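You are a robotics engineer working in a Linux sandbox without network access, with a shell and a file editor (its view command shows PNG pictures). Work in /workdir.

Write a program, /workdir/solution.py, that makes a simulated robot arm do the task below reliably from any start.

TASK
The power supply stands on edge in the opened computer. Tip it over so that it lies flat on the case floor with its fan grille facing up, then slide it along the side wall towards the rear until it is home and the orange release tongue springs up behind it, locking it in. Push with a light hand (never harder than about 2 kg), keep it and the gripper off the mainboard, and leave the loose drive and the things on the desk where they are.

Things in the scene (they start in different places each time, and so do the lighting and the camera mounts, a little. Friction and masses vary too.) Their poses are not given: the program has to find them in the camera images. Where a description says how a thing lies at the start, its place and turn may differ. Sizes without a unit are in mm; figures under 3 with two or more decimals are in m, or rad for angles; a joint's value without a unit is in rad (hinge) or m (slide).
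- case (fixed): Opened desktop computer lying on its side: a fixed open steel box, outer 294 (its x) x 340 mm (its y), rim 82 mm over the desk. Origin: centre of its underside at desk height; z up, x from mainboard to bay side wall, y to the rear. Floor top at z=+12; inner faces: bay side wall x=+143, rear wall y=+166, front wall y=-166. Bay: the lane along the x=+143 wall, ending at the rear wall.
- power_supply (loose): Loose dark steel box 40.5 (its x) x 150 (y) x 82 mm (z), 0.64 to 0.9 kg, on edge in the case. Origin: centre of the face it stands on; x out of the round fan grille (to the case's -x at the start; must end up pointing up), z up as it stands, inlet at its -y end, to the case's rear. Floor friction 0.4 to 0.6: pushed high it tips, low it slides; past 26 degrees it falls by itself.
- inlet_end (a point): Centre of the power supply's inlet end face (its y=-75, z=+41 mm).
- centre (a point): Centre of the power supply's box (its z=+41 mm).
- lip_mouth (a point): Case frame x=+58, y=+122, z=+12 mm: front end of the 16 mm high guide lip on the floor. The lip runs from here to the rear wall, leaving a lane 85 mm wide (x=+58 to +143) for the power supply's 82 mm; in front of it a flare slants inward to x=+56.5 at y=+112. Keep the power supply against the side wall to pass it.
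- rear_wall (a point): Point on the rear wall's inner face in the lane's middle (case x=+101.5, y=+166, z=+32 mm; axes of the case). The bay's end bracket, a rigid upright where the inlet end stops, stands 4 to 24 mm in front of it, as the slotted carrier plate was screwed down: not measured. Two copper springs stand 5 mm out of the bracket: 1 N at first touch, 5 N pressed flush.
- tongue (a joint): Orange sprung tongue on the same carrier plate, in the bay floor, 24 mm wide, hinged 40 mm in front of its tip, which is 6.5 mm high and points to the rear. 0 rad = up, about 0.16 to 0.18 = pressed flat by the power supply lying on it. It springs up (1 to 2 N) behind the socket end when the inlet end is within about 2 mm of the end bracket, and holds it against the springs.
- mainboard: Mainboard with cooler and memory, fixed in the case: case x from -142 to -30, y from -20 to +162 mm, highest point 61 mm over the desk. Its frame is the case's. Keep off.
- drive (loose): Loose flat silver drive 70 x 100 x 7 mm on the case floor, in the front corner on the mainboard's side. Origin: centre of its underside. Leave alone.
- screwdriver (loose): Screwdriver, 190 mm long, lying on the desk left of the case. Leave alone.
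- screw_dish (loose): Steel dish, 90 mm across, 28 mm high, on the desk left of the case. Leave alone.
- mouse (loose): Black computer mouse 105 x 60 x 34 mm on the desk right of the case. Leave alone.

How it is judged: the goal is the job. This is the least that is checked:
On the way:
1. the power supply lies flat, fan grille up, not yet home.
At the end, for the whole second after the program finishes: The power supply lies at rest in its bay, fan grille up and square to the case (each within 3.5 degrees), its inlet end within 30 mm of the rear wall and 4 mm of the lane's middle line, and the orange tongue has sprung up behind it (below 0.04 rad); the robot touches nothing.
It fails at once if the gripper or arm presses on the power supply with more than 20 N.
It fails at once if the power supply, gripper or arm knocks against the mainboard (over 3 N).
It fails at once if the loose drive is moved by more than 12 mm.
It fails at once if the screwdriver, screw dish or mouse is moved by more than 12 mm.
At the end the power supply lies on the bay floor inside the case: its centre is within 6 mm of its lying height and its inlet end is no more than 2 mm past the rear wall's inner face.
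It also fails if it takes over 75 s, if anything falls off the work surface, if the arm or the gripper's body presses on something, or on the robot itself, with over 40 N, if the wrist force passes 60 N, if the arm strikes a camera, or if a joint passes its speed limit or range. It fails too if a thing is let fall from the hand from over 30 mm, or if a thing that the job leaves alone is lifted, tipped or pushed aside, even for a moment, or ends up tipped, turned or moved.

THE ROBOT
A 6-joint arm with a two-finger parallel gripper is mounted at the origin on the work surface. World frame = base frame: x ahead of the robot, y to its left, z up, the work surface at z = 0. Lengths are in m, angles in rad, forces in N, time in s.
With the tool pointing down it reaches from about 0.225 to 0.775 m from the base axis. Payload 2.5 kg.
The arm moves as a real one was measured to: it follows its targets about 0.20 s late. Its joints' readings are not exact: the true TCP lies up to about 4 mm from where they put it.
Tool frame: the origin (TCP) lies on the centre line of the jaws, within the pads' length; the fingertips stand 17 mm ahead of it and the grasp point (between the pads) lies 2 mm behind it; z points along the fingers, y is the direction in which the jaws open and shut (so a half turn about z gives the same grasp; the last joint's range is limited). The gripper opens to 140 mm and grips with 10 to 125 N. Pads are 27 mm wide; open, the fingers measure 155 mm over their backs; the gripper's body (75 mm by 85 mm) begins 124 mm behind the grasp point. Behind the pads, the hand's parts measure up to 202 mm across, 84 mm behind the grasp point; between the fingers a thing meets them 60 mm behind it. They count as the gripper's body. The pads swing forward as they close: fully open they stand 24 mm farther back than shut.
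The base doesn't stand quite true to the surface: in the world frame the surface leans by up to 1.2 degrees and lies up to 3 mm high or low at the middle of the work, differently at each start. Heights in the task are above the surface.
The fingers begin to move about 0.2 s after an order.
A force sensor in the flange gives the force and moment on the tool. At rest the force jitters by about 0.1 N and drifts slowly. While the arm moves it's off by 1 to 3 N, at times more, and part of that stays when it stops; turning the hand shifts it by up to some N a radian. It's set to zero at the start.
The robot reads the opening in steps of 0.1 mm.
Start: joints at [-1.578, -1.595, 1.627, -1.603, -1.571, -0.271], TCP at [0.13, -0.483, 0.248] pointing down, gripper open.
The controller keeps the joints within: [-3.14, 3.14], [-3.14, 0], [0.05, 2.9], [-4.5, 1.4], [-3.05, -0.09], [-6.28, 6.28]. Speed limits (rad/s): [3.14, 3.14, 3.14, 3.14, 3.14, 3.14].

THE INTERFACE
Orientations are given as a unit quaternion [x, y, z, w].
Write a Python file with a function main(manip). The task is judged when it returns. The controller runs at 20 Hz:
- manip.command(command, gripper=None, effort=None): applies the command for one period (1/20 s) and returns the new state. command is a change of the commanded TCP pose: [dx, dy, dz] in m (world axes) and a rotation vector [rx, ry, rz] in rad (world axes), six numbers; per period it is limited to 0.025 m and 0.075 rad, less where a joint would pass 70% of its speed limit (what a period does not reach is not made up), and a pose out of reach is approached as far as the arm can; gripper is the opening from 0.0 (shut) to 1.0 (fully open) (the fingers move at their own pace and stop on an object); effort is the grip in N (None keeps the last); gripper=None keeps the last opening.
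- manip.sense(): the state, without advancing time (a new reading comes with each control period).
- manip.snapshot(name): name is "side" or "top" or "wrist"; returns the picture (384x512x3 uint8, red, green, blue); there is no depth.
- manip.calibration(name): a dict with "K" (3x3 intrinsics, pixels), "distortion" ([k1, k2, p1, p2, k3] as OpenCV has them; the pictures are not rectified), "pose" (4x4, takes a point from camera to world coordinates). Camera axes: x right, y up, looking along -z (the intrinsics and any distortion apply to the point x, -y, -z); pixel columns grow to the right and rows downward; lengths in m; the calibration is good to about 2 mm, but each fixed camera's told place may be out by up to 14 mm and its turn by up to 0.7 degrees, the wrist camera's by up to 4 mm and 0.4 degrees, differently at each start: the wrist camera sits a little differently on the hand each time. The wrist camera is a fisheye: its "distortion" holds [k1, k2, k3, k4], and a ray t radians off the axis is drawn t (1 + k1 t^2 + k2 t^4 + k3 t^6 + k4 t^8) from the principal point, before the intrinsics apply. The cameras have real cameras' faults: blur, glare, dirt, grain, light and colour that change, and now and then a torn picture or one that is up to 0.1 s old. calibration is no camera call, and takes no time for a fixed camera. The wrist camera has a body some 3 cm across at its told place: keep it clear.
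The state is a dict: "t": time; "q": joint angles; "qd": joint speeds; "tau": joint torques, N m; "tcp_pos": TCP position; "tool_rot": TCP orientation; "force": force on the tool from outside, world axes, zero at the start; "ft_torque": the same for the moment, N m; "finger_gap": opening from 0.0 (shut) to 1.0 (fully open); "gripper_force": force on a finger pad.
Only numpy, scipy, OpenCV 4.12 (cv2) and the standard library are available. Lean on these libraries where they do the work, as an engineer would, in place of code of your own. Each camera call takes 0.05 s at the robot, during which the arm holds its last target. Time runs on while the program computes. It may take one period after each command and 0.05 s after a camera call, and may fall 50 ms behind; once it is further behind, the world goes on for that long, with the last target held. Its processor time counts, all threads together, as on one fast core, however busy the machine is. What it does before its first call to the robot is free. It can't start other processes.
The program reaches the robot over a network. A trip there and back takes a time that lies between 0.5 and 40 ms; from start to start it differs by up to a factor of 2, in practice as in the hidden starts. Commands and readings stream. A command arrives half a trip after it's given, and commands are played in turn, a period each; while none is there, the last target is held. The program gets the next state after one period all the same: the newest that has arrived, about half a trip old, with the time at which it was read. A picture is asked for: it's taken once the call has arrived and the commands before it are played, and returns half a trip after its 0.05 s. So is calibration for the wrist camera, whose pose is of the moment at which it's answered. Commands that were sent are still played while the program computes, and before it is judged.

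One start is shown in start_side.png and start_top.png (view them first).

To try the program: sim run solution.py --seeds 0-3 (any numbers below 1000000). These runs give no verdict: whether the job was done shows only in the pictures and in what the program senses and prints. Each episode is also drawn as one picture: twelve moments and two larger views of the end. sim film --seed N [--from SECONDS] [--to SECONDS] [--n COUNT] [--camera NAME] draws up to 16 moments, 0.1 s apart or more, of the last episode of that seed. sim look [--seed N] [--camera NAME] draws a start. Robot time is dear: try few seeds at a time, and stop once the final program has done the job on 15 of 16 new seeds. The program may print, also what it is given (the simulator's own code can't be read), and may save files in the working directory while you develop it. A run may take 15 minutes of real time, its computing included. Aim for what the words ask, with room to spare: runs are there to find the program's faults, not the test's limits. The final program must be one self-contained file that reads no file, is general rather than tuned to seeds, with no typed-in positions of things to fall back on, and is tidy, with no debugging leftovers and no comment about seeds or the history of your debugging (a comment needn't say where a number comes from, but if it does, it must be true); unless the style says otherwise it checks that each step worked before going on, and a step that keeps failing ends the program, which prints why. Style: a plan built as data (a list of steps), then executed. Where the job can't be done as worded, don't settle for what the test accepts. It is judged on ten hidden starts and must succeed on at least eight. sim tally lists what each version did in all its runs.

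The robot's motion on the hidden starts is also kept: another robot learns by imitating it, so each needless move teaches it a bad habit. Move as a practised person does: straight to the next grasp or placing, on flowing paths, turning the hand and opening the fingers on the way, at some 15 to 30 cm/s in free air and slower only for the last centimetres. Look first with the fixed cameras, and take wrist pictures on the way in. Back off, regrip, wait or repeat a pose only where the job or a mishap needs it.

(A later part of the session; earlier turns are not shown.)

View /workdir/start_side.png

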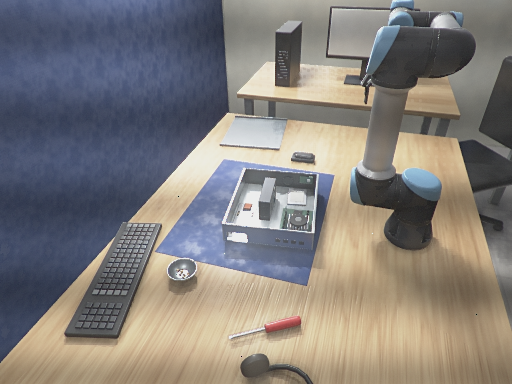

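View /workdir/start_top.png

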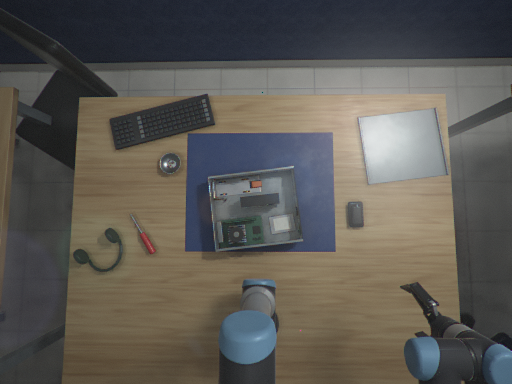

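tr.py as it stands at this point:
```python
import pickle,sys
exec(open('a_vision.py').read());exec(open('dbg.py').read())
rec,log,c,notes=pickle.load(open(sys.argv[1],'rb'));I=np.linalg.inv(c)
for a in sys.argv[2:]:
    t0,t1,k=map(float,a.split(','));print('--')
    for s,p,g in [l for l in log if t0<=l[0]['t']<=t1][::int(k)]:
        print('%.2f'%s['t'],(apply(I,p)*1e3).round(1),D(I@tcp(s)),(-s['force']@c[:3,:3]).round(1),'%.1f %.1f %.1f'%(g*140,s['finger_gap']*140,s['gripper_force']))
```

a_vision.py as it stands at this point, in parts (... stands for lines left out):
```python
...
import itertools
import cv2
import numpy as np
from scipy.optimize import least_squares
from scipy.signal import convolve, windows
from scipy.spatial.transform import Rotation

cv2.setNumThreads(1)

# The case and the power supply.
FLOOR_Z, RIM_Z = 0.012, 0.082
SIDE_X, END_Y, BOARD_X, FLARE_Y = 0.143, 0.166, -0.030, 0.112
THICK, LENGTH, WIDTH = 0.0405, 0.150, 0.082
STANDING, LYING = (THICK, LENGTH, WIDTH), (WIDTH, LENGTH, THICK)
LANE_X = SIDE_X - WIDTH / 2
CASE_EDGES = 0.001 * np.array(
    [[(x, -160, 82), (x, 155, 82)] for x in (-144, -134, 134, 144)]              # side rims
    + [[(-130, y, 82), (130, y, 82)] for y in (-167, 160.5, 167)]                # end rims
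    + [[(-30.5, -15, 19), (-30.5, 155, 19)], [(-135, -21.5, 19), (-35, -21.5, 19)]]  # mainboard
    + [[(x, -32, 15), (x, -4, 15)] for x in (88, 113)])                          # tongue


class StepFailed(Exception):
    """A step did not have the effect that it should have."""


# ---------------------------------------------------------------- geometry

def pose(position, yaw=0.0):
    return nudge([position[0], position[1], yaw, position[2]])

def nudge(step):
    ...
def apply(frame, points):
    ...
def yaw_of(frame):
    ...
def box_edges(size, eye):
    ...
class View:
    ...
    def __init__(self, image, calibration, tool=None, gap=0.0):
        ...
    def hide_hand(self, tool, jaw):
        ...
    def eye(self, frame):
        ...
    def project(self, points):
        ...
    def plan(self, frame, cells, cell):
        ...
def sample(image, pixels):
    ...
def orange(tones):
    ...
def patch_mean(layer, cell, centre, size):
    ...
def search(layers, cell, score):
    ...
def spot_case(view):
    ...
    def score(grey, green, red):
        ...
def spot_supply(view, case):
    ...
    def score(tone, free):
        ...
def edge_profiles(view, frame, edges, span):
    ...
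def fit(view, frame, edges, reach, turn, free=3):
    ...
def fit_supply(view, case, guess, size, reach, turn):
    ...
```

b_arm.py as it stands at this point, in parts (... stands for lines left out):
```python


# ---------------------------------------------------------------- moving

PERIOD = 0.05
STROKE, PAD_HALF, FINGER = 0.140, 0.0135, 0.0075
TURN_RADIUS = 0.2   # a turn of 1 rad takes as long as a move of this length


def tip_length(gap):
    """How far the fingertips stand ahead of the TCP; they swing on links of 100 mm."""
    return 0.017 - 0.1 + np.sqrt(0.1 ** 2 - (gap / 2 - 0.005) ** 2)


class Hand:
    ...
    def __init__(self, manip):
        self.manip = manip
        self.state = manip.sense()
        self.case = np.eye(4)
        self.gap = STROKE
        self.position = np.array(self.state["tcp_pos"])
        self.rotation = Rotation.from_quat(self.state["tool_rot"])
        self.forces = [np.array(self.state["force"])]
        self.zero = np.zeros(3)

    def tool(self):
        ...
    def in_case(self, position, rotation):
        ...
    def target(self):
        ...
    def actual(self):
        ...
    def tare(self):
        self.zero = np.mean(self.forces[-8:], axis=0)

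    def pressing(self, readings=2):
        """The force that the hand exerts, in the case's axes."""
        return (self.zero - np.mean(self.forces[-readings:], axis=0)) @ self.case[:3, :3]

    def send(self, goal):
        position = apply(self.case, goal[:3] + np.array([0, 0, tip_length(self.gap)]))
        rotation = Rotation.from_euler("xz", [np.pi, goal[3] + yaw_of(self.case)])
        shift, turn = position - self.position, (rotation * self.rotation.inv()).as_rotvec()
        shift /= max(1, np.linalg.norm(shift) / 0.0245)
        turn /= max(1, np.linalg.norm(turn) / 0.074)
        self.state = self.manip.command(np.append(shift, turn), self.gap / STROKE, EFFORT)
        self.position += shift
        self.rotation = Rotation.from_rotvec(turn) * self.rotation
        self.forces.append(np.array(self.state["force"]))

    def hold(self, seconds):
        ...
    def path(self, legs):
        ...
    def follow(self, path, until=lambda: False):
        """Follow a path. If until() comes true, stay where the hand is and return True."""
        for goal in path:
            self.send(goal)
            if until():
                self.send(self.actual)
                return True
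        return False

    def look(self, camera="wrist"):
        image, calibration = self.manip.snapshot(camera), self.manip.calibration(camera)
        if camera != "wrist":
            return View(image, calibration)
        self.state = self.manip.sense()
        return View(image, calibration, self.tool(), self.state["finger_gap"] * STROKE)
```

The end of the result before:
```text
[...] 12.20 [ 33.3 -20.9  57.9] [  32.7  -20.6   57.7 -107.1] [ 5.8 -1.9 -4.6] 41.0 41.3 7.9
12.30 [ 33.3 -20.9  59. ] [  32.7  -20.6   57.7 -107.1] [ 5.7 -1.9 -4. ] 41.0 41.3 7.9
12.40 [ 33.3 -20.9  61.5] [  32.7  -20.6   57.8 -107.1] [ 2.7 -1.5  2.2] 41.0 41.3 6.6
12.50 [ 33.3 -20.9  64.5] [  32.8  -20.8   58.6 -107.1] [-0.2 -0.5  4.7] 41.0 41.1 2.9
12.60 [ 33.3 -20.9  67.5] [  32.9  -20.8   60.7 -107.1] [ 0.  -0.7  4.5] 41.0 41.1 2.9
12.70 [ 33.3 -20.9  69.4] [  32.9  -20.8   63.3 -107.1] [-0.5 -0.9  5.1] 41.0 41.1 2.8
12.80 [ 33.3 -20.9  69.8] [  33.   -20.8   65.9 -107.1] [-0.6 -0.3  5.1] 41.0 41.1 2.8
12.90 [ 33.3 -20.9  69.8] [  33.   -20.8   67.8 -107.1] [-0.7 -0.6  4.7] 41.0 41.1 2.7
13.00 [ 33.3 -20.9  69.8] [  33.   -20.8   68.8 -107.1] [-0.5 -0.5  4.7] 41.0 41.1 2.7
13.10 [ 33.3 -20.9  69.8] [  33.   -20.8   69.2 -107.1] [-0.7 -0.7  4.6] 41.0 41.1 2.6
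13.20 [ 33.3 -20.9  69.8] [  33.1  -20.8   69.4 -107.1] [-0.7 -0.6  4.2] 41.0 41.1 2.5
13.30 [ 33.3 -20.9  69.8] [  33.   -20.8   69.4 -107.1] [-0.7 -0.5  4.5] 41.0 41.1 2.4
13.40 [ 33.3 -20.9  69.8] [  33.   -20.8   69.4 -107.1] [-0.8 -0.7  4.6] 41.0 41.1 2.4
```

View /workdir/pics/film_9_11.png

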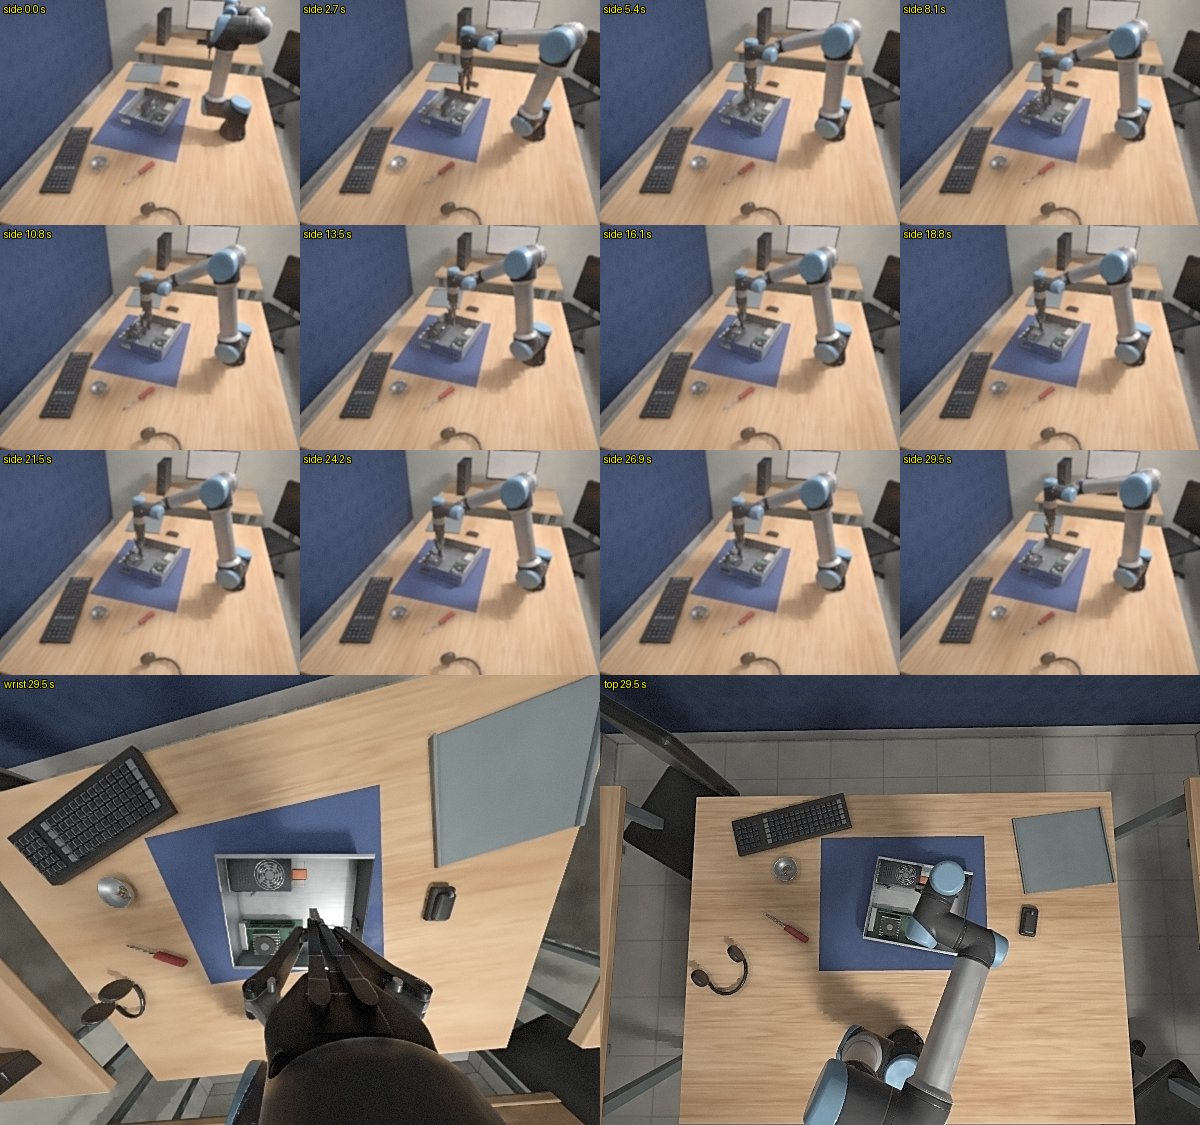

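```bash
cd /workdir; cat > e2.py <<'E'
EFFORT=10;TAG='e2'
def main(manip):
    h=Hand(manip);v=h.look('top');h.look('side');h.look()
    c,q=fit(v,spot_case(v),CASE_EDGES,.025,.06);s,q=fit_supply(v,c,spot_supply(v,c),STANDING,.012,.08);h.case=c
    at=lambda s,x,y,z,a=0:np.append(apply(s,[x,y,z]),yaw_of(s)+a)
    h.gap=.06
    p=h.path([(at(s,-.048,0,.13),.27)]);n=len(p)
    h.follow(p[:int(n*.42)]);h.look();h.follow(p[int(n*.42):int(n*.62)]);h.look();h.follow(p[int(n*.62):]);h.hold(.15);h.look()
E
cat a_vision.py b_arm.py dbg.py e2.py rec.py > x.py; sim run x.py --seeds 2,24,29,49,63,71,77,50,57,40,28,59 | grep -E "seed.*ran|FILE|rror" | tee e2.txt
cat > t5.py <<'E'
exec(open('a_vision.py').read());exec(open('dbg.py').read())
import pickle,re
T=[]
for seed,f in re.findall(r'seed (\d+):.*?FILE (\S+)',open('e2.txt').read(),re.S):
    rec,log,c0,notes=pickle.load(open(f,'rb'))
    V=[View(r[1],r[2],*((tcp(r[5]),r[5]['finger_gap']*.14) if r[0]=='wrist' else ())) for r in rec]
    v=V[-1];c,q=fit(v,c0,CASE_EDGES,.035,.05,4);s,q2=fit_supply(v,c,spot_supply(v,c),STANDING,.012,.08)
    print(seed,D(c),round(q,2),D(s),round(q2,2),'top',D(np.linalg.inv(c0)@notes[1][3][0]))
    row=[]
    for v in V[1:5]:
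        cv,q=fit(v,c,CASE_EDGES,.035,.06)
        y,z=np.meshgrid(np.linspace(.095,-.095,190),np.linspace(.116,-.034,150))
        im=sample(v.image,v.project(apply(cv@s,np.dstack([0*y-THICK/2,y,z]))))[...,::-1]
        im=(np.clip(im/np.percentile(im,99),0,1)*255).astype(np.uint8).copy();cv2.rectangle(im,(20,34),(170,116),(0,0,255));cv2.putText(im,seed+' %.2f'%q,(2,18),0,.6,(0,0,255),2)
        row+=[draw(v,[(cv@s,STANDING)],apply(cv@s,[0,0,.04]),45,150),im]
    T.append(np.hstack(row+[draw(V[-1],[(c@s,STANDING)],apply(c@s,[0,0,.04]),90,150)]))
sheet(T,1)
E
python3 t5.py
```

View /workdir/z.png

```text
seed 2: ran (5.18 s, 0.12 s of it while the program computed)
    FILE d/e2_86686.pkl
seed 24: ran (4.77 s, 0.11 s of it while the program computed)
    FILE d/e2_86292.pkl
seed 29: ran (4.78 s, 0.1 s of it while the program computed)
    FILE d/e2_12461.pkl
seed 49: ran (4.93 s, 0.07 s of it while the program computed)
    FILE d/e2_25455.pkl
seed 63: ran (5.42 s, 0.11 s of it while the program computed)
    FILE d/e2_9717.pkl
seed 71: ran (5.16 s, 0.11 s of it while the program computed)
    FILE d/e2_94737.pkl
seed 77: ran (4.55 s, 0.11 s of it while the program computed)
    FILE d/e2_31877.pkl
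seed 50: ran (5.1 s, 0.08 s of it while the program computed)
    FILE d/e2_58057.pkl
seed 57: ran (5.07 s, 0.06 s of it while the program computed)
    FILE d/e2_23210.pkl
seed 40: ran (5.06 s, 0.11 s of it while the program computed)
    FILE d/e2_3098.pkl
seed 28: ran (5.01 s, 0.1 s of it while the program computed)
    FILE d/e2_2920.pkl
seed 59: ran (5.43 s, 0.11 s of it while the program computed)
    FILE d/e2_4579.pkl
2 [450.3  58.6   4.1  -9.4] 0.54 [  7.2 -12.3  12.    1. ] 0.43 top [  6.  -12.6  12.   -0.1]
24 [455.9 -77.1  -0.4   0.6] 0.48 [29.   1.1 12.  -8.4] 0.49 top [29.9 -0.2 12.  -8. ]
29 [487.4  17.1   3.9  -4.5] 0.6 [ 19.2 -55.2  12.   -7.6] 0.57 top [ 23.9 -56.8  12.   -5.5]
49 [422.5  30.1   6.7   3.2] 0.57 [ 20.  -24.   12.   -5.9] 0.47 top [ 22.7 -21.8  12.   -4.7]
63 [556.2 118.3   4.2   0.9] 0.55 [ 33.  -26.8  12.   -9.5] 0.49 top [ 37.2 -26.1  12.   -8.3]
71 [509.1  70.7   2.1   3.1] 0.34 [ 25.5 -42.3  12.  -29. ] 0.38 top [ 25.4 -13.9  12.  -28.2]
77 [ 443.9 -101.8    1.8   -3.8] 0.73 [ 21.2 -22.2  12.  -12. ] 0.55 top [ 21.5 -24.3  12.  -11.2]
50 [610.4 -35.8  -2.5  10.4] 0.61 [17.4 -8.3 12.   5.6] 0.63 top [13.4 -6.5 12.   5.8]
57 [438.7  60.7   5.8  -3.5] 0.61 [ 18.6 -11.5  12.   -3.5] 0.44 top [ 16.6 -10.9  12.   -3.8]
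40 [522.7  36.2  -0.4  -9.2] 0.61 [  9.8 -28.3  12.  -17.9] 0.57 top [  9.6 -32.   12.  -18. ]
28 [510.4 -21.7   3.2 -10.4] 0.53 [ 28.3 -14.5  12.    8.4] 0.49 top [ 31.6 -17.5  12.    8.3]
59 [489.3 166.6   0.6  -2.4] 0.61 [ 22.3 -16.7  12.   -1.4] 0.52 top [ 25.5 -18.5  12.   -0.2]
```

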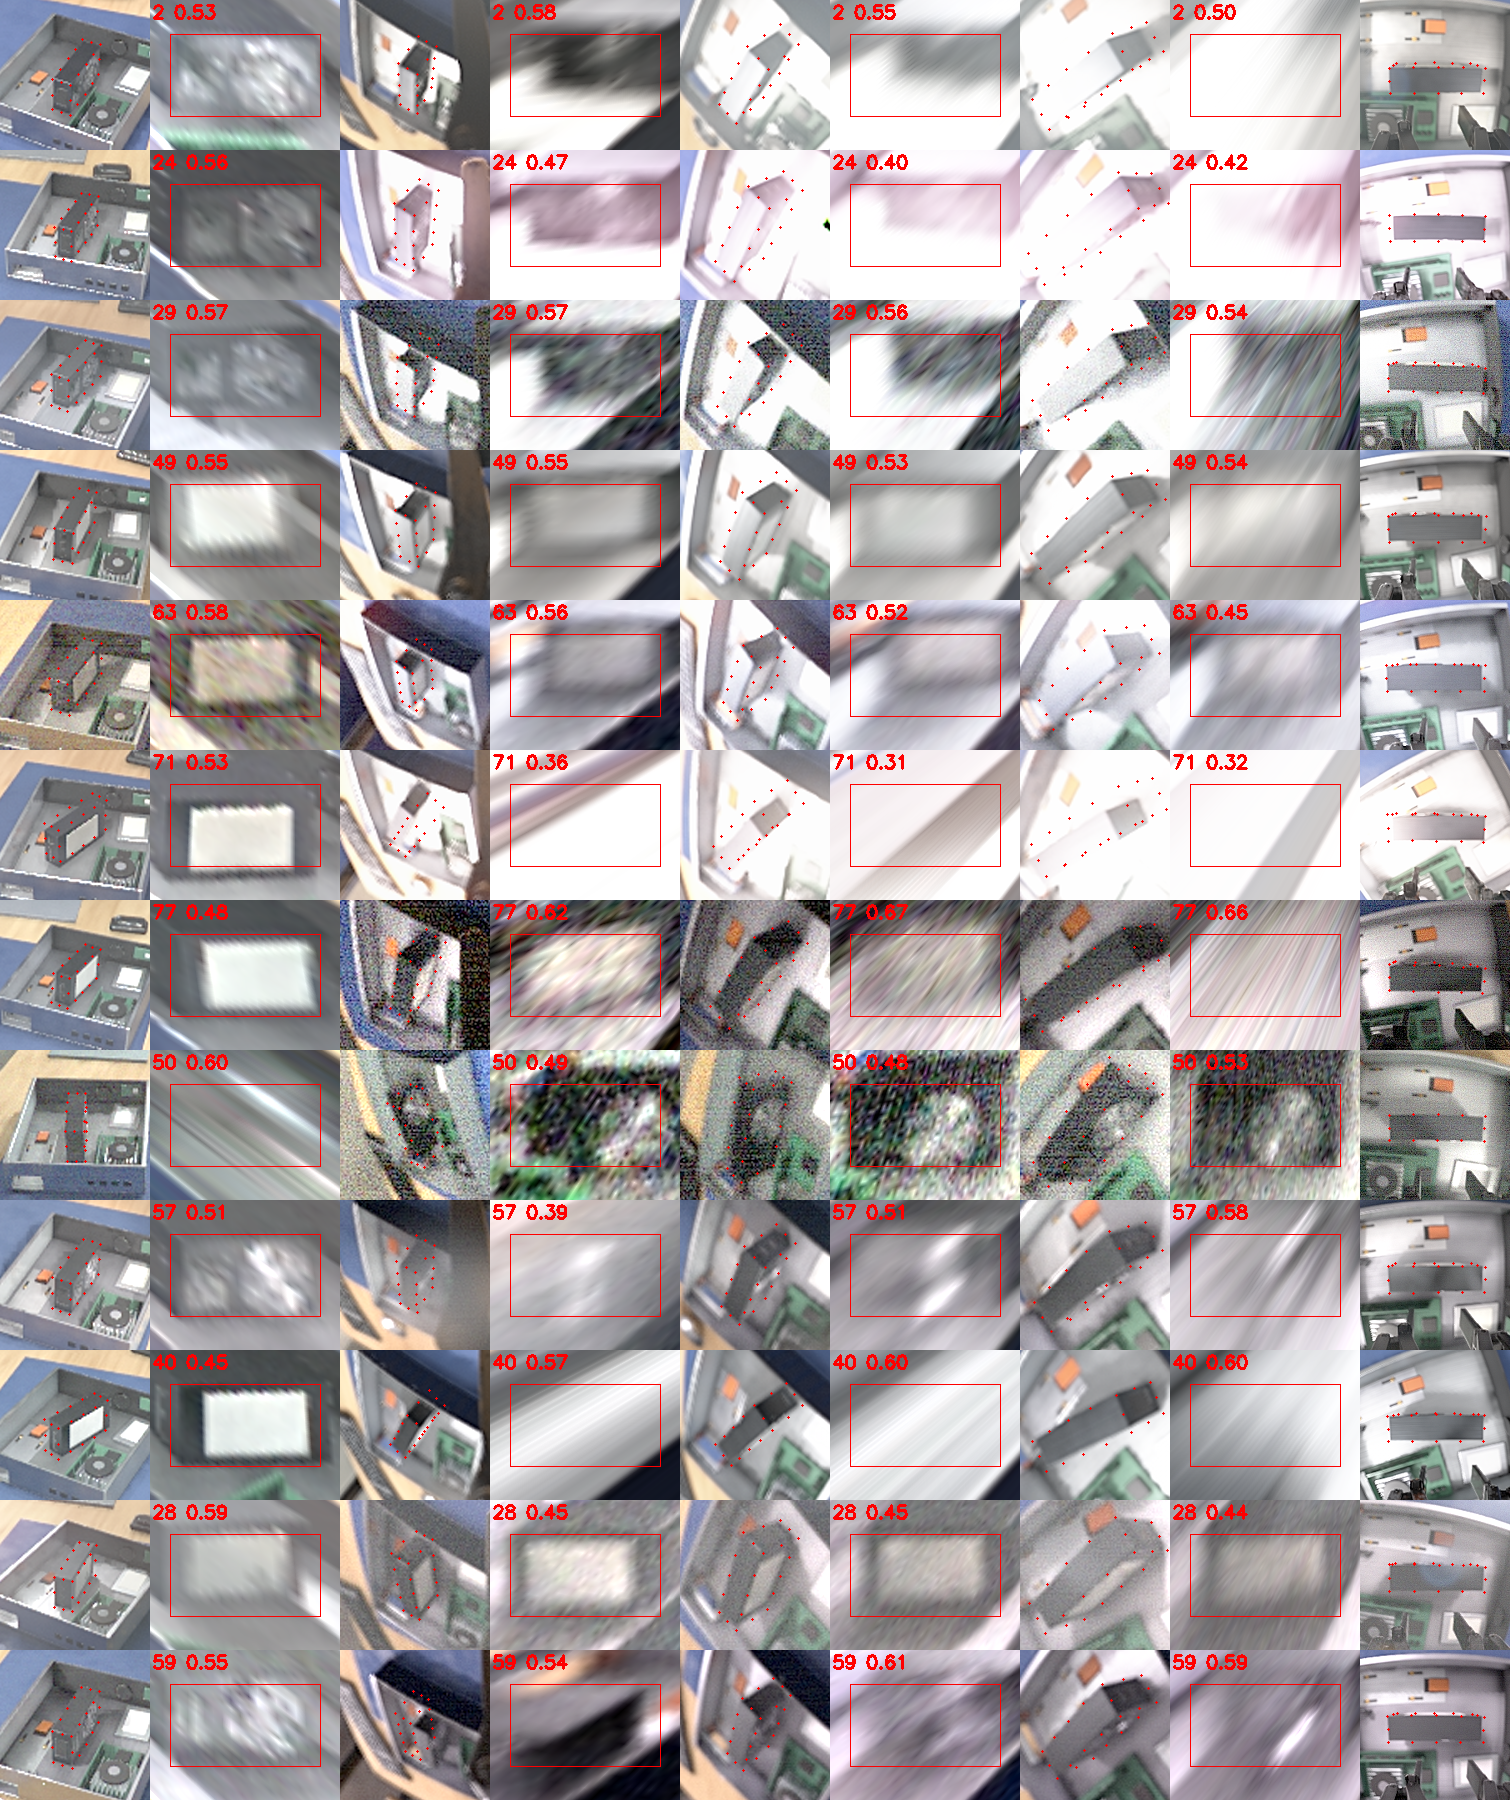

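```bash
cd /workdir; cat >> a_vision.py <<'E'


def register(view, case, supply):
    """The case's pose as this camera has it, fitted together with the supply standing in it."""
    box = apply(supply, box_edges(STANDING, view.eye(case @ supply)))
    return fit(view, case, np.vstack([CASE_EDGES, box]), 0.036, 0.035)[0]


def label_contrast(view, centre, long_axis, short_axis):
    """How much brighter than its border the white label would be, on its weakest side."""
    spread = np.linspace(-0.8, 0.8, 9)[:, None]
    half_long, half_short = 0.052 * long_axis, 0.031 * short_axis
    shifts = np.stack(np.meshgrid(*[np.arange(-4, 4.1, 0.5)] * 2), -1).reshape(-1, 1, 2)
    sides = []
    for out, along in ((half_long, half_short), (half_short, half_long)):
        for sign, part in itertools.product((-1, 1), (spread[:5], spread[4:])):
            inner, outer = (view.project(centre + sign * k * out + part * along) for k in (0.7, 1.22))
            sides.append((sample(view.tones, inner + shifts)
                          - sample(view.tones, outer + shifts)).mean((1, 2)))
    return np.sort(sides, axis=0)[:3].mean(0).max()


def tongue_tip(view, case):
    """The case y of the tongue's tip, from the centre of its orange patch; None if it isn't seen."""
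    cell, cells, middle = 0.001, 80, END_Y - LENGTH - 0.036
    warmth = (view.plan(case @ pose([LANE_X, middle, FLOOR_Z + 0.003]), cells, cell) @ [1, 0, -1])
    profile = warmth[:, 32:48].mean(1)
    low, high = np.percentile(profile, [15, 85])
    rows = np.flatnonzero(profile > (low + high) / 2)
    if high - low < 0.1 or not 32 < len(rows) < 52:
        return None
    return middle + (rows.mean() - (cells - 1) / 2) * cell + 0.020
E
cat > t6.py <<'E'
exec(open('a_vision.py').read());exec(open('dbg.py').read())
import pickle,re,glob
T=[]
L=re.findall(r'seed (\d+):.*?FILE (\S+)',open('e2.txt').read(),re.S)+list(zip('78 11 37 1 64 14'.split(),sorted(glob.glob('d/r_*'))))
for seed,f in L:
    rec=pickle.load(open(f,'rb'))[0]
    V=[View(r[1],r[2],*((tcp(r[5]),r[5]['finger_gap']*.14) if r[0]=='wrist' else ())) for r in rec]
    v=V[0];c0,q=fit(v,spot_case(v),CASE_EDGES,.025,.06);s0,q=fit_supply(v,c0,spot_supply(v,c0),STANDING,.012,.08)
    o=[]
    for v in V[1:3]:
        F=register(v,c0,s0)@s0;e=v.eye(F)+[THICK/2,0,-.041]
        o+=[-e[0]/np.linalg.norm(e),label_contrast(v,apply(F,[-THICK/2,0,.041]),F[:3,1],F[:3,2])]
    v=V[5];c=register(v,c0,s0);c,q=fit(v,c,CASE_EDGES,.006,.015,4);s,q2=fit_supply(v,c,s0,STANDING,.012,.08)
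    print(seed,int(seed) in (49,63,71,77,40,28,37,64),np.array(o),D(c),round(q,2),D(s),round(q2,2),D(s0),tongue_tip(v,c))
    T.append(draw(v,[(c,CASE_EDGES),(c@s,STANDING)],c[:3,3],135,400))
sheet(T,5)
E
python3 t6.py
```

View /workdir/z.png

```text
2 False [0.3  0.06 0.16 0.01] [450.3  58.6   4.1  -9.4] 0.54 [  7.2 -12.3  12.    1. ] 0.43 [  6.  -12.6  12.   -0.1] 0.006500000000000018
24 False [ 0.29  0.05  0.28 -0.04] [455.9 -77.2  -0.5   0.6] 0.48 [28.  -5.  12.  -7.6] 0.51 [29.9 -0.2 12.  -8. ] 0.0015000000000000187
29 False [ 0.33  0.04  0.27 -0.03] [487.5  17.2   3.8  -4.6] 0.6 [ 19.2 -55.2  12.   -7.5] 0.57 [ 23.9 -56.8  12.   -5.5] -0.007499999999999982
49 True [0.2  0.22 0.24 0.12] [422.7  30.4   6.2   3.1] 0.56 [ 19.8 -24.1  12.   -5.9] 0.47 [ 22.7 -21.8  12.   -4.7] -0.007499999999999982
63 True [0.36 0.38 0.31 0.04] [556.2 118.3   4.2   0.9] 0.55 [ 33.9 -26.9  12.  -10.1] 0.46 [ 37.2 -26.1  12.   -8.3] -0.004499999999999983
71 True [0.53 0.5  0.04 0.  ] [510.4  35.8   0.7   3.3] 0.52 [ 25.6  -7.9  12.  -29. ] 0.38 [ 25.4 -13.9  12.  -28.2] -0.0064999999999999815
77 True [0.32 0.43 0.2  0.23] [ 443.9 -101.8    1.9   -3.8] 0.73 [ 21.2 -22.2  12.  -12. ] 0.55 [ 21.5 -24.3  12.  -11.2] 1.734723475976807e-17
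50 False [0.04 0.01 0.68 0.08] [610.2 -35.8  -2.2  10.6] 0.61 [16.9 -8.7 12.   4.9] 0.57 [13.4 -6.5 12.   5.8] 0.0030000000000000165
57 False [0.29 0.12 0.21 0.03] [438.7  60.7   5.7  -3.5] 0.61 [ 18.6 -11.6  12.   -3.5] 0.44 [ 16.6 -10.9  12.   -3.8] -0.004999999999999984
40 True [0.55 0.73 0.01 0.1 ] [522.8  35.9  -0.7  -9.1] 0.61 [  9.4 -28.9  12.  -18. ] 0.59 [  9.6 -32.   12.  -18. ] 0.010000000000000018
28 True [0.26 0.15 0.4  0.28] [510.4 -21.7   3.2 -10.4] 0.53 [ 28.3 -14.5  12.    8.4] 0.49 [ 31.6 -17.5  12.    8.3] -0.0024999999999999814
59 False [0.26 0.05 0.28 0.04] [489.3 166.6   0.6  -2.4] 0.61 [ 22.3 -16.7  12.   -1.4] 0.52 [ 25.5 -18.5  12.   -0.2] -0.004999999999999984
78 False [ 0.15  0.08  0.37 -0.09] [467.7  73.8   3.4   7.9] 0.6 [  5.6 -64.5  12.   -6.3] 0.47 [  6.3 -63.   12.   -5.8] 0.002500000000000016
11 False [0.42 0.08 0.24 0.05] [508.6 -54.6  -2.3 -10.9] 0.62 [ 23.1 -10.5  12.   -4.7] 0.66 [ 23.6 -11.3  12.   -5.4] 0.008500000000000018
37 True [-0.03  0.02  0.63  0.52] [507.9  95.5  -2.    5. ] 0.56 [ 29.  -65.3  12.   12.9] 0.45 [ 32.2 -65.9  12.   16. ] 0.0010000000000000182
1 False [0.37 0.04 0.3  0.1 ] [535.  -16.8   1.9  10.8] 0.64 [ 34.    7.2  12.  -22. ] 0.65 [ 31.6   7.7  12.  -21.9] -0.0009999999999999835
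64 True [0.52 0.83 0.13 0.24] [545.5  18.3  -1.1  -9.7] 0.6 [ 35.2 -22.2  12.  -16.1] 0.6 [ 35.2 -21.2  12.  -14.8] -0.0004999999999999831
14 False [0.12 0.05 0.67 0.01] [597.8 -96.4   3.6   8.2] 0.56 [16.  -1.1 12.   3.4] 0.5 [21.1 -3.9 12.   2.1] 0.002500000000000016
```

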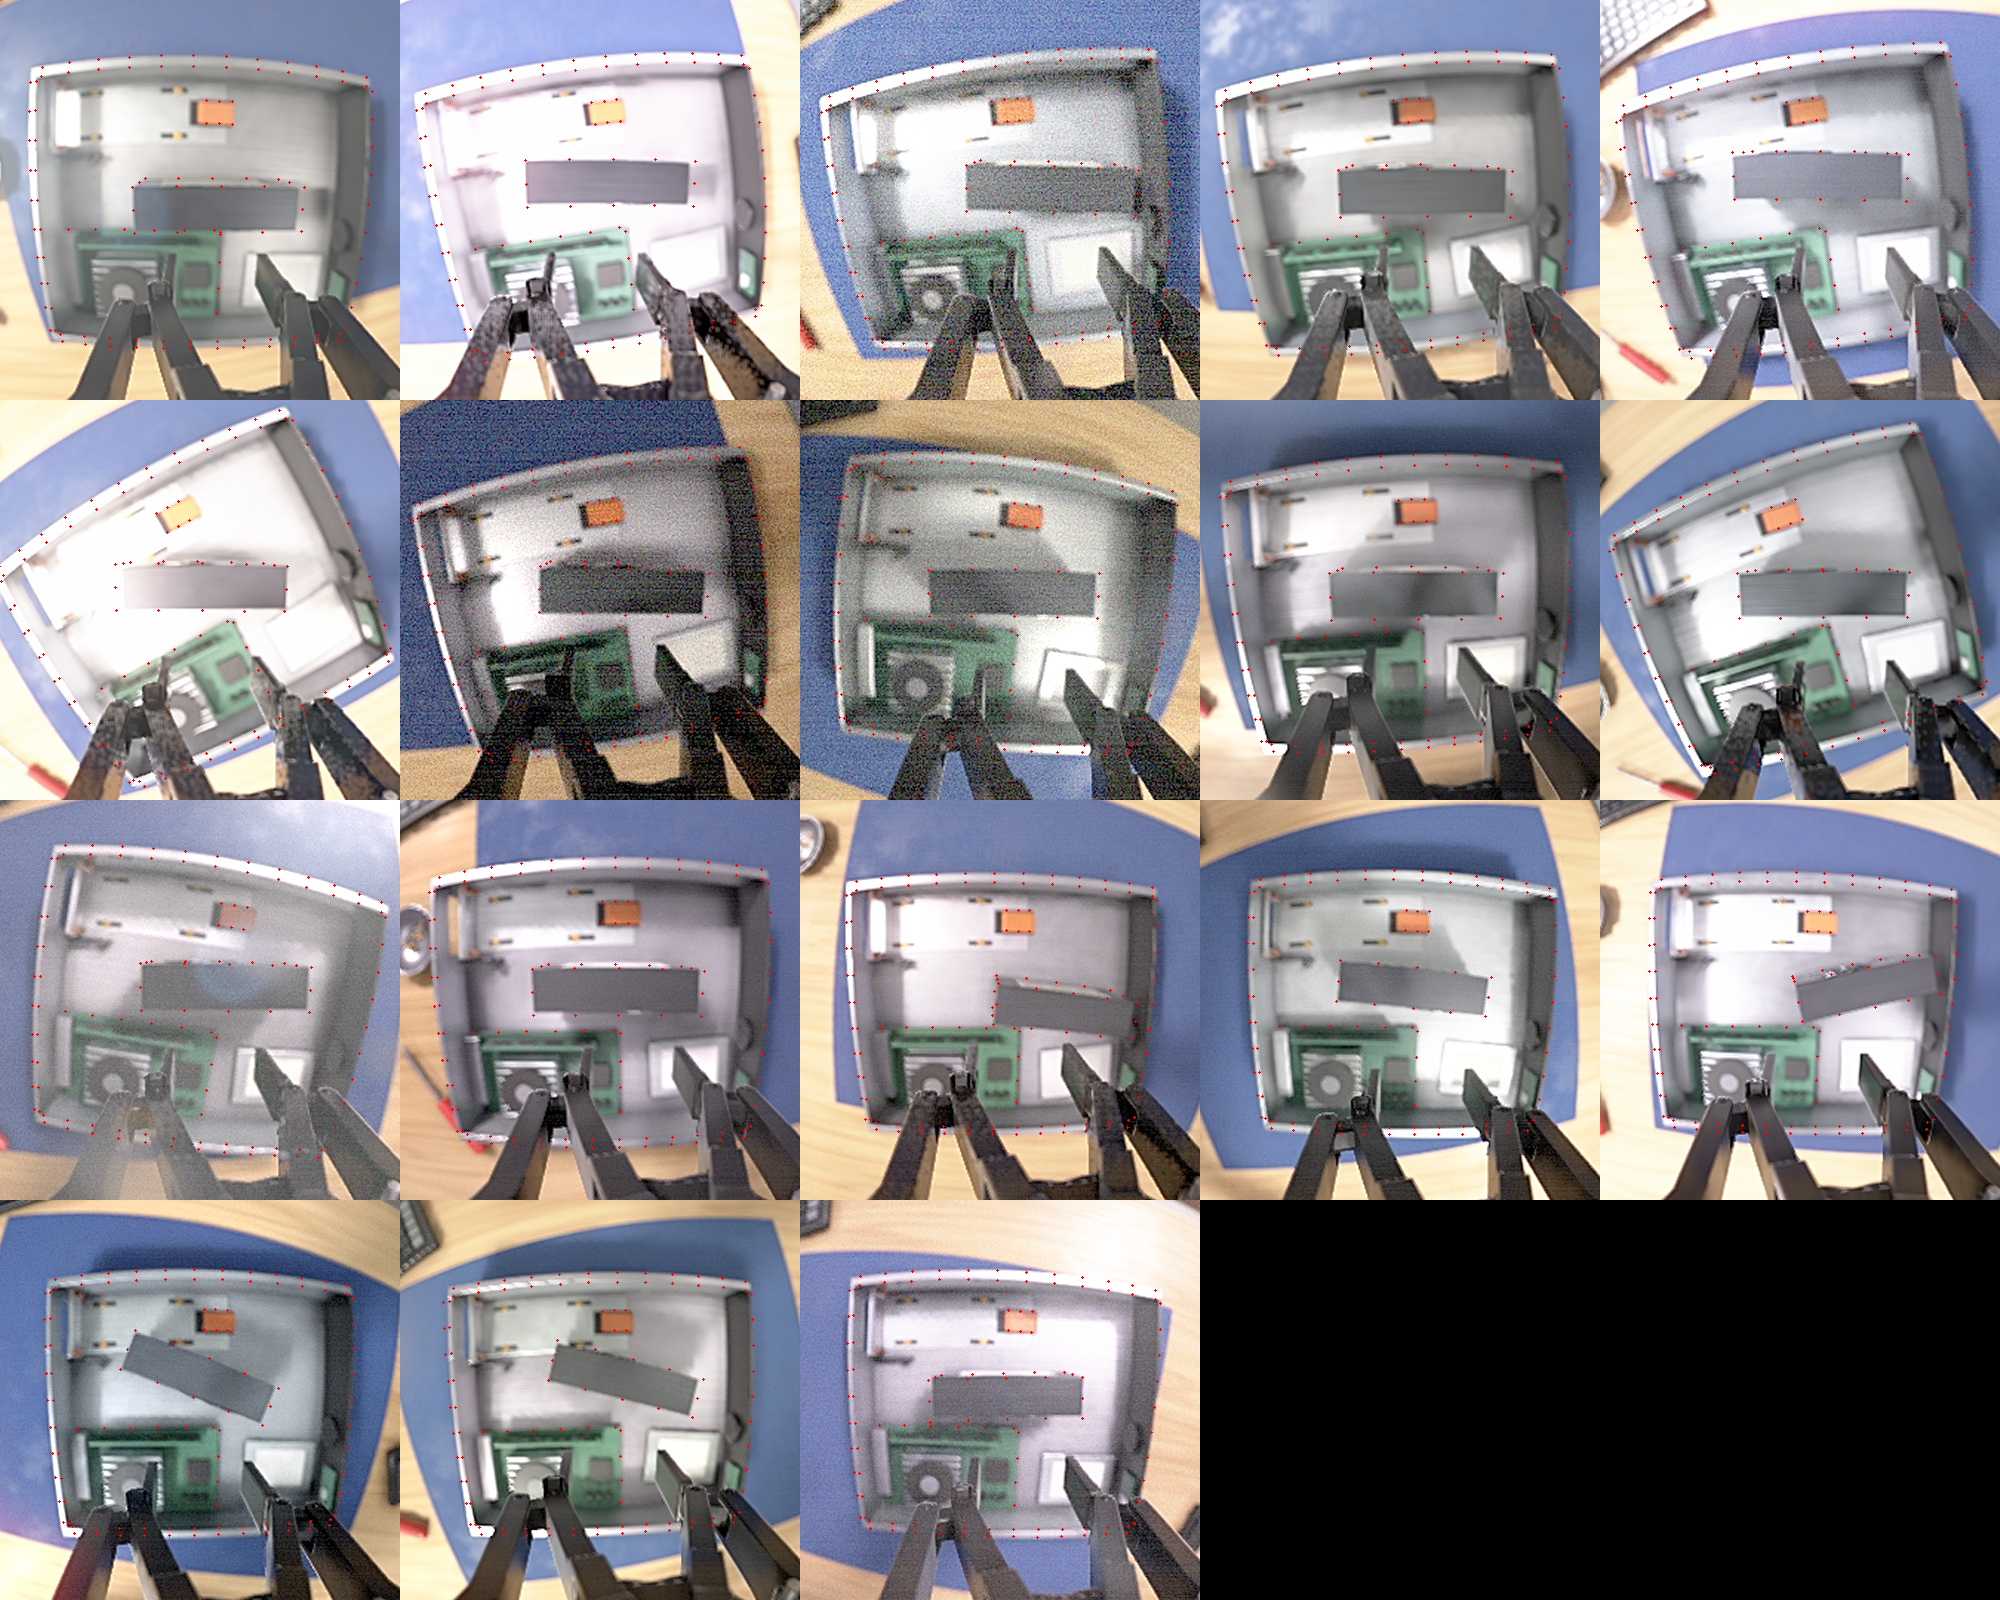

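```bash
cd /workdir; python3 - <<'E'
s=open('a_vision.py').read()
s=s.replace("STANDING, LYING = (THICK, LENGTH, WIDTH), (WIDTH, LENGTH, THICK)","STANDING, LYING = (THICK, 0.147, WIDTH), (WIDTH, 0.147, THICK)   # its box as pictures show it")
s=s.replace('''"""How much brighter than its border the white label would be, on its weakest side."""''','''"""How clearly a face shows the white label that is opposite the grille; near 0 if it doesn't."""''')
s=s.replace('''

class StepFailed''','''
# The hand.
PERIOD = 0.05
STROKE, PAD_HALF, FINGER = 0.140, 0.0135, 0.0075
EFFORT = 10.0
TURN_RADIUS = 0.2     # a turn of 1 rad takes as long as a move of this length

# The way of working.
TRAVEL, NEAR, SLIDE, CREEP = 0.27, 0.15, 0.07, 0.005    # speeds
SPREAD = 0.062                # opening for two-finger pushes and for straddling the supply
HOVER_Z = FLOOR_Z + 0.115     # fingertips clear of the standing supply
PUSH_Z = FLOOR_Z + 0.021      # fingertips half way up the lying supply
GRIP_Z = FLOOR_Z + 0.036
TIP_HEIGHT = 0.068            # where the standing supply is pushed to tip it
SQUEEZE = 6.5                 # N on each pad while the supply is carried
FORCE_LIMIT = 14.0            # N at which any push ends
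TURNING_PLACE = (0.046, -0.072)   # in the case: room for the supply to swing right round
TIPPING_PLACE = (0.026, -0.035)   # in the case: room for it to fall flat into the bay
MIN_EDGE = 0.25               # weakest believable fit
NO_LABEL, LABEL = 0.13, 0.21  # label contrasts between these two are doubtful


class StepFailed''')
open('a_vision.py','w').write(s)
s=open('b_arm.py').read()
s=s[:s.index('PERIOD = 0.05')]+s[s.index('def tip_length'):]
s=s.replace("        self.gap = STROKE\n","        self.gap = STROKE\n        self.squeeze = None\n")
s=s.replace('''    def send(self, goal):
''','''    def touch(self):
        """The sum of the forces on the two pads."""
        return 2 * self.state["gripper_force"]

    def send(self, goal):
        if self.squeeze:    # a grip lighter than the gripper's least effort, held by the opening
            error = self.state["gripper_force"] - self.squeeze
            self.gap = max(self.gap + 8e-6 * error, THICK - 0.002)
''')
s=s.replace('''        """Follow a path. If until() comes true, stay where the hand is and return True."""
        for goal in path:
            self.send(goal)
            if until():
                self.send(self.actual)
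                return True
        return False
''','''        """Follow a path. If until() comes true, stay where the hand is and return True."""
        for goal in path:
            self.send(goal)
            if until():
                self.send(self.actual)
                return True
        return False

    def move(self, *legs):
        """Move through free air; anything in the way fails the step."""
        self.tare()
        if self.follow(self.path(legs), self.bumped):
            raise StepFailed("the hand ran into something")

    def bumped(self):
        return np.linalg.norm(self.pressing()) > 7

    def ease_jaws(self, gap):
        goal = self.target
        for self.gap in np.linspace(self.gap, gap, 2 + int(abs(gap - self.gap) / 0.0015))[1:]:
            self.send(goal)
''')
open('b_arm.py','w').write(s)
E
cat > c_task.py <<'E'


# ---------------------------------------------------------------- the job

def beside(supply, offset, z, turn=0.0):
    """Hand pose at an offset from the supply's centre towards the bay."""
    x, y, _ = apply(supply, [offset, 0, 0])
    return np.array([x, y, z, yaw_of(supply) + turn])


def fallen(supply):
    """Where the standing supply will lie once tipped towards the bay."""
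    return supply @ pose([(THICK + WIDTH) / 2, 0, 0])


def lane_y(lying):
    """The y at which to bring the lying supply to the wall; a slant gains room for the fingers."""
    x, y, _ = lying[:3, 3]
    return y + np.clip(LENGTH / 2 + 0.045 - END_Y - y, 0, 0.3 * max(LANE_X - x - 0.012, 0))


def room_to_fall(supply):
    """Would it land clear of side wall and guide lip, with room for the fingers at its front?"""
    lying = fallen(supply)
    corners = apply(lying, [(s * WIDTH / 2, t * LENGTH / 2, 0) for s in (-1, 1) for t in (-1, 1)])
    return (corners[:, 0].max() < SIDE_X - 0.002 and corners[:, 1].max() < FLARE_Y - 0.005
            and lane_y(lying) - LENGTH / 2 > 0.032 - END_Y and abs(yaw_of(supply)) < 0.2)


class Job:
    """What is known of the scene, and the steps. Each step checks itself and raises StepFailed.

    self.supply is in the case's frame: origin under the supply's centre, x towards the bay.
    """

    def __init__(self, manip):
        self.hand = Hand(manip)
        self.supply = None
        self.reversed = None    # does the grille face the bay? None while in doubt
        self.tongue_y = None

    def must_restand(self):
        return self.reversed or not room_to_fall(self.supply)

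    def survey(self):
        hand = self.hand
        top = hand.look("top")
        case, case_edges = fit(top, spot_case(top), CASE_EDGES, 0.025, 0.06)
        self.supply, edges = fit_supply(top, case, spot_supply(top, case), STANDING, 0.012, 0.08)
        if case_edges < 0.42 or edges < MIN_EDGE:
            raise StepFailed("the top camera does not show the case with the supply standing in it")
        hand.case = case
        contrast = []
        for view in map(hand.look, ("side", "wrist")):
            face = register(view, case, self.supply) @ self.supply @ pose([-THICK / 2, 0, WIDTH / 2])
            if view.eye(face)[0] < -0.12 * np.linalg.norm(view.eye(face)):
                contrast.append(label_contrast(view, face[:3, 3], face[:3, 1], face[:3, 2]))
        print("DBG label", np.round(contrast, 2))
        if contrast and not NO_LABEL < max(contrast) < LABEL:
            self.reversed = max(contrast) >= LABEL

    def read_label(self):
        """Look from close by at the face towards the bay, which should carry the label."""
        hand = self.hand
        hand.move((beside(self.supply, 0.015, HOVER_Z + 0.03), TRAVEL))
        hand.hold(0.15)
        view = hand.look()
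        face = register(view, hand.case, self.supply) @ self.supply @ pose([THICK / 2, 0, WIDTH / 2])
        print("DBG close label", label_contrast(view, face[:3, 3], face[:3, 1], face[:3, 2]))
        self.reversed = label_contrast(view, face[:3, 3], face[:3, 1], face[:3, 2]) < NO_LABEL

    def approach(self, offset, turn):
        """Go to above the next contact and measure case, supply and tongue with the wrist camera."""
        hand = self.hand
        hand.gap = SPREAD
        goal, start = beside(self.supply, offset, HOVER_Z, turn), hand.target
        clear = FLOOR_Z + WIDTH + 0.02
        rise = [([*start[:2], clear, start[3]], NEAR)] if start[2] < clear else []
        hand.move(*rise, (goal, TRAVEL))
        hand.hold(0.2)
        view = hand.look()
        case = register(view, hand.case, self.supply)
        case, case_edges = fit(view, case, CASE_EDGES, 0.006, 0.015, free=4)
        supply, edges = fit_supply(view, case, self.supply, STANDING, 0.012, 0.08)
        if edges < 0.35:
            supply, edges = fit_supply(view, case, spot_supply(view, case), STANDING, 0.012, 0.08)
        tongue_y = tongue_tip(view, case)
        print("DBG", D(case), D(supply), case_edges, edges, tongue_y)
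        if case_edges < 0.38 or edges < MIN_EDGE or tongue_y is None:
            raise StepFailed("the wrist camera does not show the case, supply and tongue clearly")
        hand.case, self.supply, self.tongue_y = case, supply, tongue_y

    def pick_up(self):
        """Straddle the standing supply, hold it lightly and lift it just clear of the tongue."""
        hand = self.hand
        grip = beside(self.supply, 0, GRIP_Z, -np.pi / 2)
        hand.move((grip + [0, 0, 0.065, 0], NEAR), (grip, 0.1))
        hand.ease_jaws(THICK + 0.0006)
        hand.squeeze = SQUEEZE
        hand.hold(0.4)
        hand.follow(hand.path([(grip + [0, 0, 0.002, 0], CREEP), (grip + [0, 0, 0.014, 0], 0.05)]))
        print("DBG held", hand.touch(), hand.pressing(), hand.gap)
        if hand.touch() < SQUEEZE or hand.pressing()[2] < 3:
            raise StepFailed("the hand does not feel the supply's weight")

    def restand(self):
        """Carry the supply to where it can be tipped, square and with its grille to the mainboard."""
        hand = self.hand
        z = hand.target[2]
        yaw = np.pi / 2 if self.reversed else -np.pi / 2
        swing = [([*TURNING_PLACE, z, -0.95], 0.12), ([*TURNING_PLACE, z, 0.9], 0.25)]
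        legs = [([*TIPPING_PLACE, z, yaw], 0.12), ([*TIPPING_PLACE, GRIP_Z + 0.004, yaw], 0.04)]
        path = hand.path(swing + legs if self.reversed else legs)
        blocked = hand.follow(path, lambda: np.linalg.norm(hand.pressing()[:2]) > 9)
        hand.squeeze = 0.75 * SQUEEZE
        x, y, _, yaw = hand.target
        hand.follow(hand.path([([x, y, GRIP_Z, yaw], 0.012)]))
        hand.squeeze = None
        hand.ease_jaws(THICK + 0.008)
        if blocked:
            raise StepFailed("the supply caught on something, so it was put down again")
        self.supply, self.reversed = pose([*TIPPING_PLACE, FLOOR_Z]), False

    def tip(self):
        """Lead the grille face over with both fingers, then come down behind the fallen supply."""
        hand = self.hand
        start = beside(self.supply, -THICK / 2 - PAD_HALF - 0.012, FLOOR_Z + TIP_HEIGHT)
        legs = [(start + [0, 0, 0.028, 0], NEAR), (start, 0.1)]
        for lean in np.radians(np.arange(0, 41, 5)):
            reach = THICK / 2 - THICK * np.cos(lean) + TIP_HEIGHT * np.sin(lean)
            height = THICK * np.sin(lean) + TIP_HEIGHT * np.cos(lean)
            legs.append((beside(self.supply, reach - PAD_HALF, FLOOR_Z + height), 0.05))
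        self.supply = fallen(self.supply)
        behind = beside(self.supply, -WIDTH / 2 - PAD_HALF - 0.010, PUSH_Z)
        hand.move(*legs, (behind + [0, 0, 0.04, 0], 0.1), (behind, 0.1))

    def see_lying(self, reach=0.02, turn=0.12):
        """Measure the supply in a wrist picture, and check that it lies flat, grille up."""
        view, case = self.hand.look(), self.hand.case
        supply, edges = fit_supply(view, case, self.supply, LYING, reach, turn)
        face = case @ supply @ pose([0, 0, THICK])
        print("DBG lying", D(self.supply), D(supply), edges, label_contrast(view, face[:3, 3], face[:3, 1], face[:3, 0]))
        if edges < MIN_EDGE:
            raise StepFailed("the supply is not seen lying flat where it should be")
        if label_contrast(view, face[:3, 3], face[:3, 1], face[:3, 0]) > LABEL:
            raise StepFailed("the supply lies with its grille down")
        self.supply = supply

    def push_to_wall(self):
        """Push the lying supply with both fingers until it is felt to stop against the side wall."""
        hand = self.hand
        x, y = SIDE_X - WIDTH - PAD_HALF, lane_y(self.supply)
        # The fingers rise a little as they go, so that they don't drag the supply down on the floor.
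        legs = [([x - 0.010, y, PUSH_Z + 0.0010, 0], 0.05), ([x - 0.005, y, PUSH_Z + 0.0013, 0], 0.015)]
        legs = [leg for leg in legs if leg[0][0] > hand.target[0]]
        path = hand.path(legs + [([x + 0.009, y, PUSH_Z + 0.0020, 0], CREEP)])
        stopped = hand.follow(path, lambda: hand.touch() > 8.5 or hand.pressing(1)[0] > FORCE_LIMIT)
        print("DBG wall", (hand.actual[0] - x) * 1e3)
        if not stopped or hand.actual[0] < x - 0.008:
            raise StepFailed("the supply did not come to rest against the side wall")
        self.supply = pose([LANE_X, y, FLOOR_Z])

    def go_round(self):
        """Shut the fingers while taking them round the supply's corner to its socket end."""
        hand = self.hand
        end = self.supply[1, 3] - LENGTH / 2
        y = max(end - FINGER - 0.014, (end - END_Y) / 2)
        x, start_y = hand.target[:2] - [0.010, 0]
        hand.gap = 0.0
        # Pushed a little inboard of its middle, the supply keeps its nose to the wall.
        path = hand.path([([x, start_y - 0.004, PUSH_Z, 0], SLIDE), ([x, y + 0.01, PUSH_Z, 0], NEAR),
                          ([x, y, PUSH_Z, 0], SLIDE), ([LANE_X - 0.009, y, PUSH_Z, 0], 0.1)])
        hand.follow(path[:10])
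        if hand.follow(path[10:], lambda: hand.touch() > 3 or hand.bumped()):
            raise StepFailed("the fingers could not get in front of the supply")

    def push_home(self):
        """Slide the supply along the wall, slowing at the springs, until the bracket stops it."""
        hand = self.hand
        x, home = hand.target[0], self.tongue_y + 0.001 - FINGER
        legs = [([x, home + ahead, PUSH_Z, 0], speed)
                for ahead, speed in ((-0.012, SLIDE), (-0.005, 0.015), (0.012, CREEP))]
        sliding = []

        def stopped():
            if hand.actual[1] < home - 0.012 and hand.touch() > 1.5:
                sliding.append(hand.touch())
            enough = np.median(sliding[-10:]) + 7 if sliding else FORCE_LIMIT
            return hand.touch() > min(enough, FORCE_LIMIT) or hand.pressing(1)[1] > FORCE_LIMIT + 2

        felt = hand.follow(hand.path([leg for leg in legs if leg[0][1] > hand.target[1]]), stopped)
        print("DBG home", (hand.actual[1] - home) * 1e3, np.median(sliding[-10:]), hand.touch())
        if not felt or hand.actual[1] < home - 0.009:
            raise StepFailed(f"the bracket was not felt; the push ended {1000 * (hand.actual[1] - home):+.0f} mm from it")
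        self.supply = pose([LANE_X, self.tongue_y + LENGTH / 2, FLOOR_Z])

    def withdraw(self):
        hand = self.hand
        x, y = hand.target[:2]
        hand.follow(hand.path([([x, y - 0.010, PUSH_Z, 0], SLIDE), ([x - 0.035, y - 0.030, HOVER_Z, 0], 0.2)]))
        hand.hold(0.2)

    def see_locked(self):
        """Check that, let go, the supply stays square in its lane with the whole tongue behind it."""
        self.see_lying(0.012, 0.04)
        if self.supply[1, 3] - LENGTH / 2 < self.tongue_y - 0.006 or abs(yaw_of(self.supply)) > 0.06:
            raise StepFailed("the supply is not seen square behind the tongue")


def make_plan(job):
    """The steps after the survey, each as (name, action, tries)."""
    restand = [
        ("go above the supply", lambda: job.approach(0, -np.pi / 2), 3),
        ("pick it up", job.pick_up, 1),
        ("stand it ready for tipping", job.restand, 1),
    ]
    install = [
        ("go to its grille side", lambda: job.approach(-0.046, 0), 3),
        ("tip it over", job.tip, 1),
        ("see that it lies grille up", job.see_lying, 3),
        ("push it to the side wall", job.push_to_wall, 2),
        ("find its socket end", lambda: job.see_lying(0.012, 0.04), 3),
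        ("go round to that end", job.go_round, 1),
        ("push it home", job.push_home, 2),
        ("withdraw", job.withdraw, 1),
        ("see that it is locked", job.see_locked, 3),
    ]
    return restand + install if job.must_restand() else install


def execute(plan):
    """Do the steps in turn; one that keeps failing ends the job."""
    for name, action, tries in plan:
        for attempt in range(1, tries + 1):
            try:
                action()
                break
            except StepFailed as reason:
                print(f"{name}, try {attempt} of {tries}: {reason}")
        else:
            raise StepFailed(f"could not {name}")


def main(manip):
    job = Job(manip)
    try:
        execute([("find the case and the supply", job.survey, 3)])
        if job.reversed is None:
            execute([("see which way the grille faces", job.read_label, 1)])
        execute(make_plan(job))
        print("The power supply is home behind the tongue.")
    except StepFailed as reason:
        print(f"Stopped: {reason}.")
E
cat > run.sh <<'E'
cat a_vision.py b_arm.py c_task.py dbg.py > x.py; echo "TAG='$2'" >> x.py; cat rec.py $3 >> x.py
sed -i 's/^        _pk.dump/        k=max(m.log,key=lambda l:l[0]["gripper_force"])[0];print("PADSUM %.1f at %.1f"%(2*k["gripper_force"],k["t"]));_pk.dump/' x.py
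sim run x.py --seeds $1 | sed 's/peaks (.*):/peaks/' | tee $2.txt
E
bash run.sh 0,64,29 a
```

```text
seed 0: ran (11.86 s, 0.07 s of it while the program computed)
  peaks {'wrist_N': 13.95, 'joint_speed': 0.39}
  printed:
    DBG label [0.78 0.22]
    DBG [584.5 -65.4   4.8 -10.7] [ 24.3   9.8  12.  -10.1] 0.5488131 0.42698708 0.010500000000000018
    DBG held 7.38120473921299 [ 2.28 -0.39  5.62] 0.04032975045259297
    stand it ready for tipping, try 1 of 1: the supply caught on something, so it was put down again
    Stopped: could not stand it ready for tipping.
    PADSUM 19.8 at 9.5
    FILE d/a_37148.pkl
seed 64: ran (14.53 s, 0.17 s of it while the program computed)
  peaks {'wrist_N': 26.43, 'joint_speed': 0.4}
  printed:
    DBG label [0.82 0.24]
    DBG [547.1  11.9  -0.8 -10. ] [ 34.9 -19.7  12.  -14. ] 0.6359822 0.5540935 -0.0004999999999999831
    DBG held 7.5823719799518585 [1.11 0.29 4.74] 0.04055114110785722
    stand it ready for tipping, try 1 of 1: the supply caught on something, so it was put down again
    Stopped: could not stand it ready for tipping.
    PADSUM 40.4 at 11.7
    FILE d/a_93783.pkl
seed 29: ran (10.02 s, 0.13 s of it while the program computed)
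  peaks {'wrist_N': 22.77, 'joint_speed': 0.27}
  printed:
    DBG label [ 0.03 -0.04]
    DBG [491.9  17.   -2.8  -4.1] [ 17.9 -54.7  12.   -8. ] 0.556684 0.4631527 -0.007999999999999983
    DBG held 8.141711130738258 [0.83 0.24 5.69] 0.04012506084579228
    stand it ready for tipping, try 1 of 1: the supply caught on something, so it was put down again
    Stopped: could not stand it ready for tipping.
    PADSUM 32.4 at 7.5
    FILE d/a_12461.pkl
seed 0 drawn, picture: /workdir/pics/film_24_0.png
seed 29 drawn, picture: /workdir/pics/film_24_29.png
seed 64 drawn, picture: /workdir/pics/film_24_64.png
3 run
```

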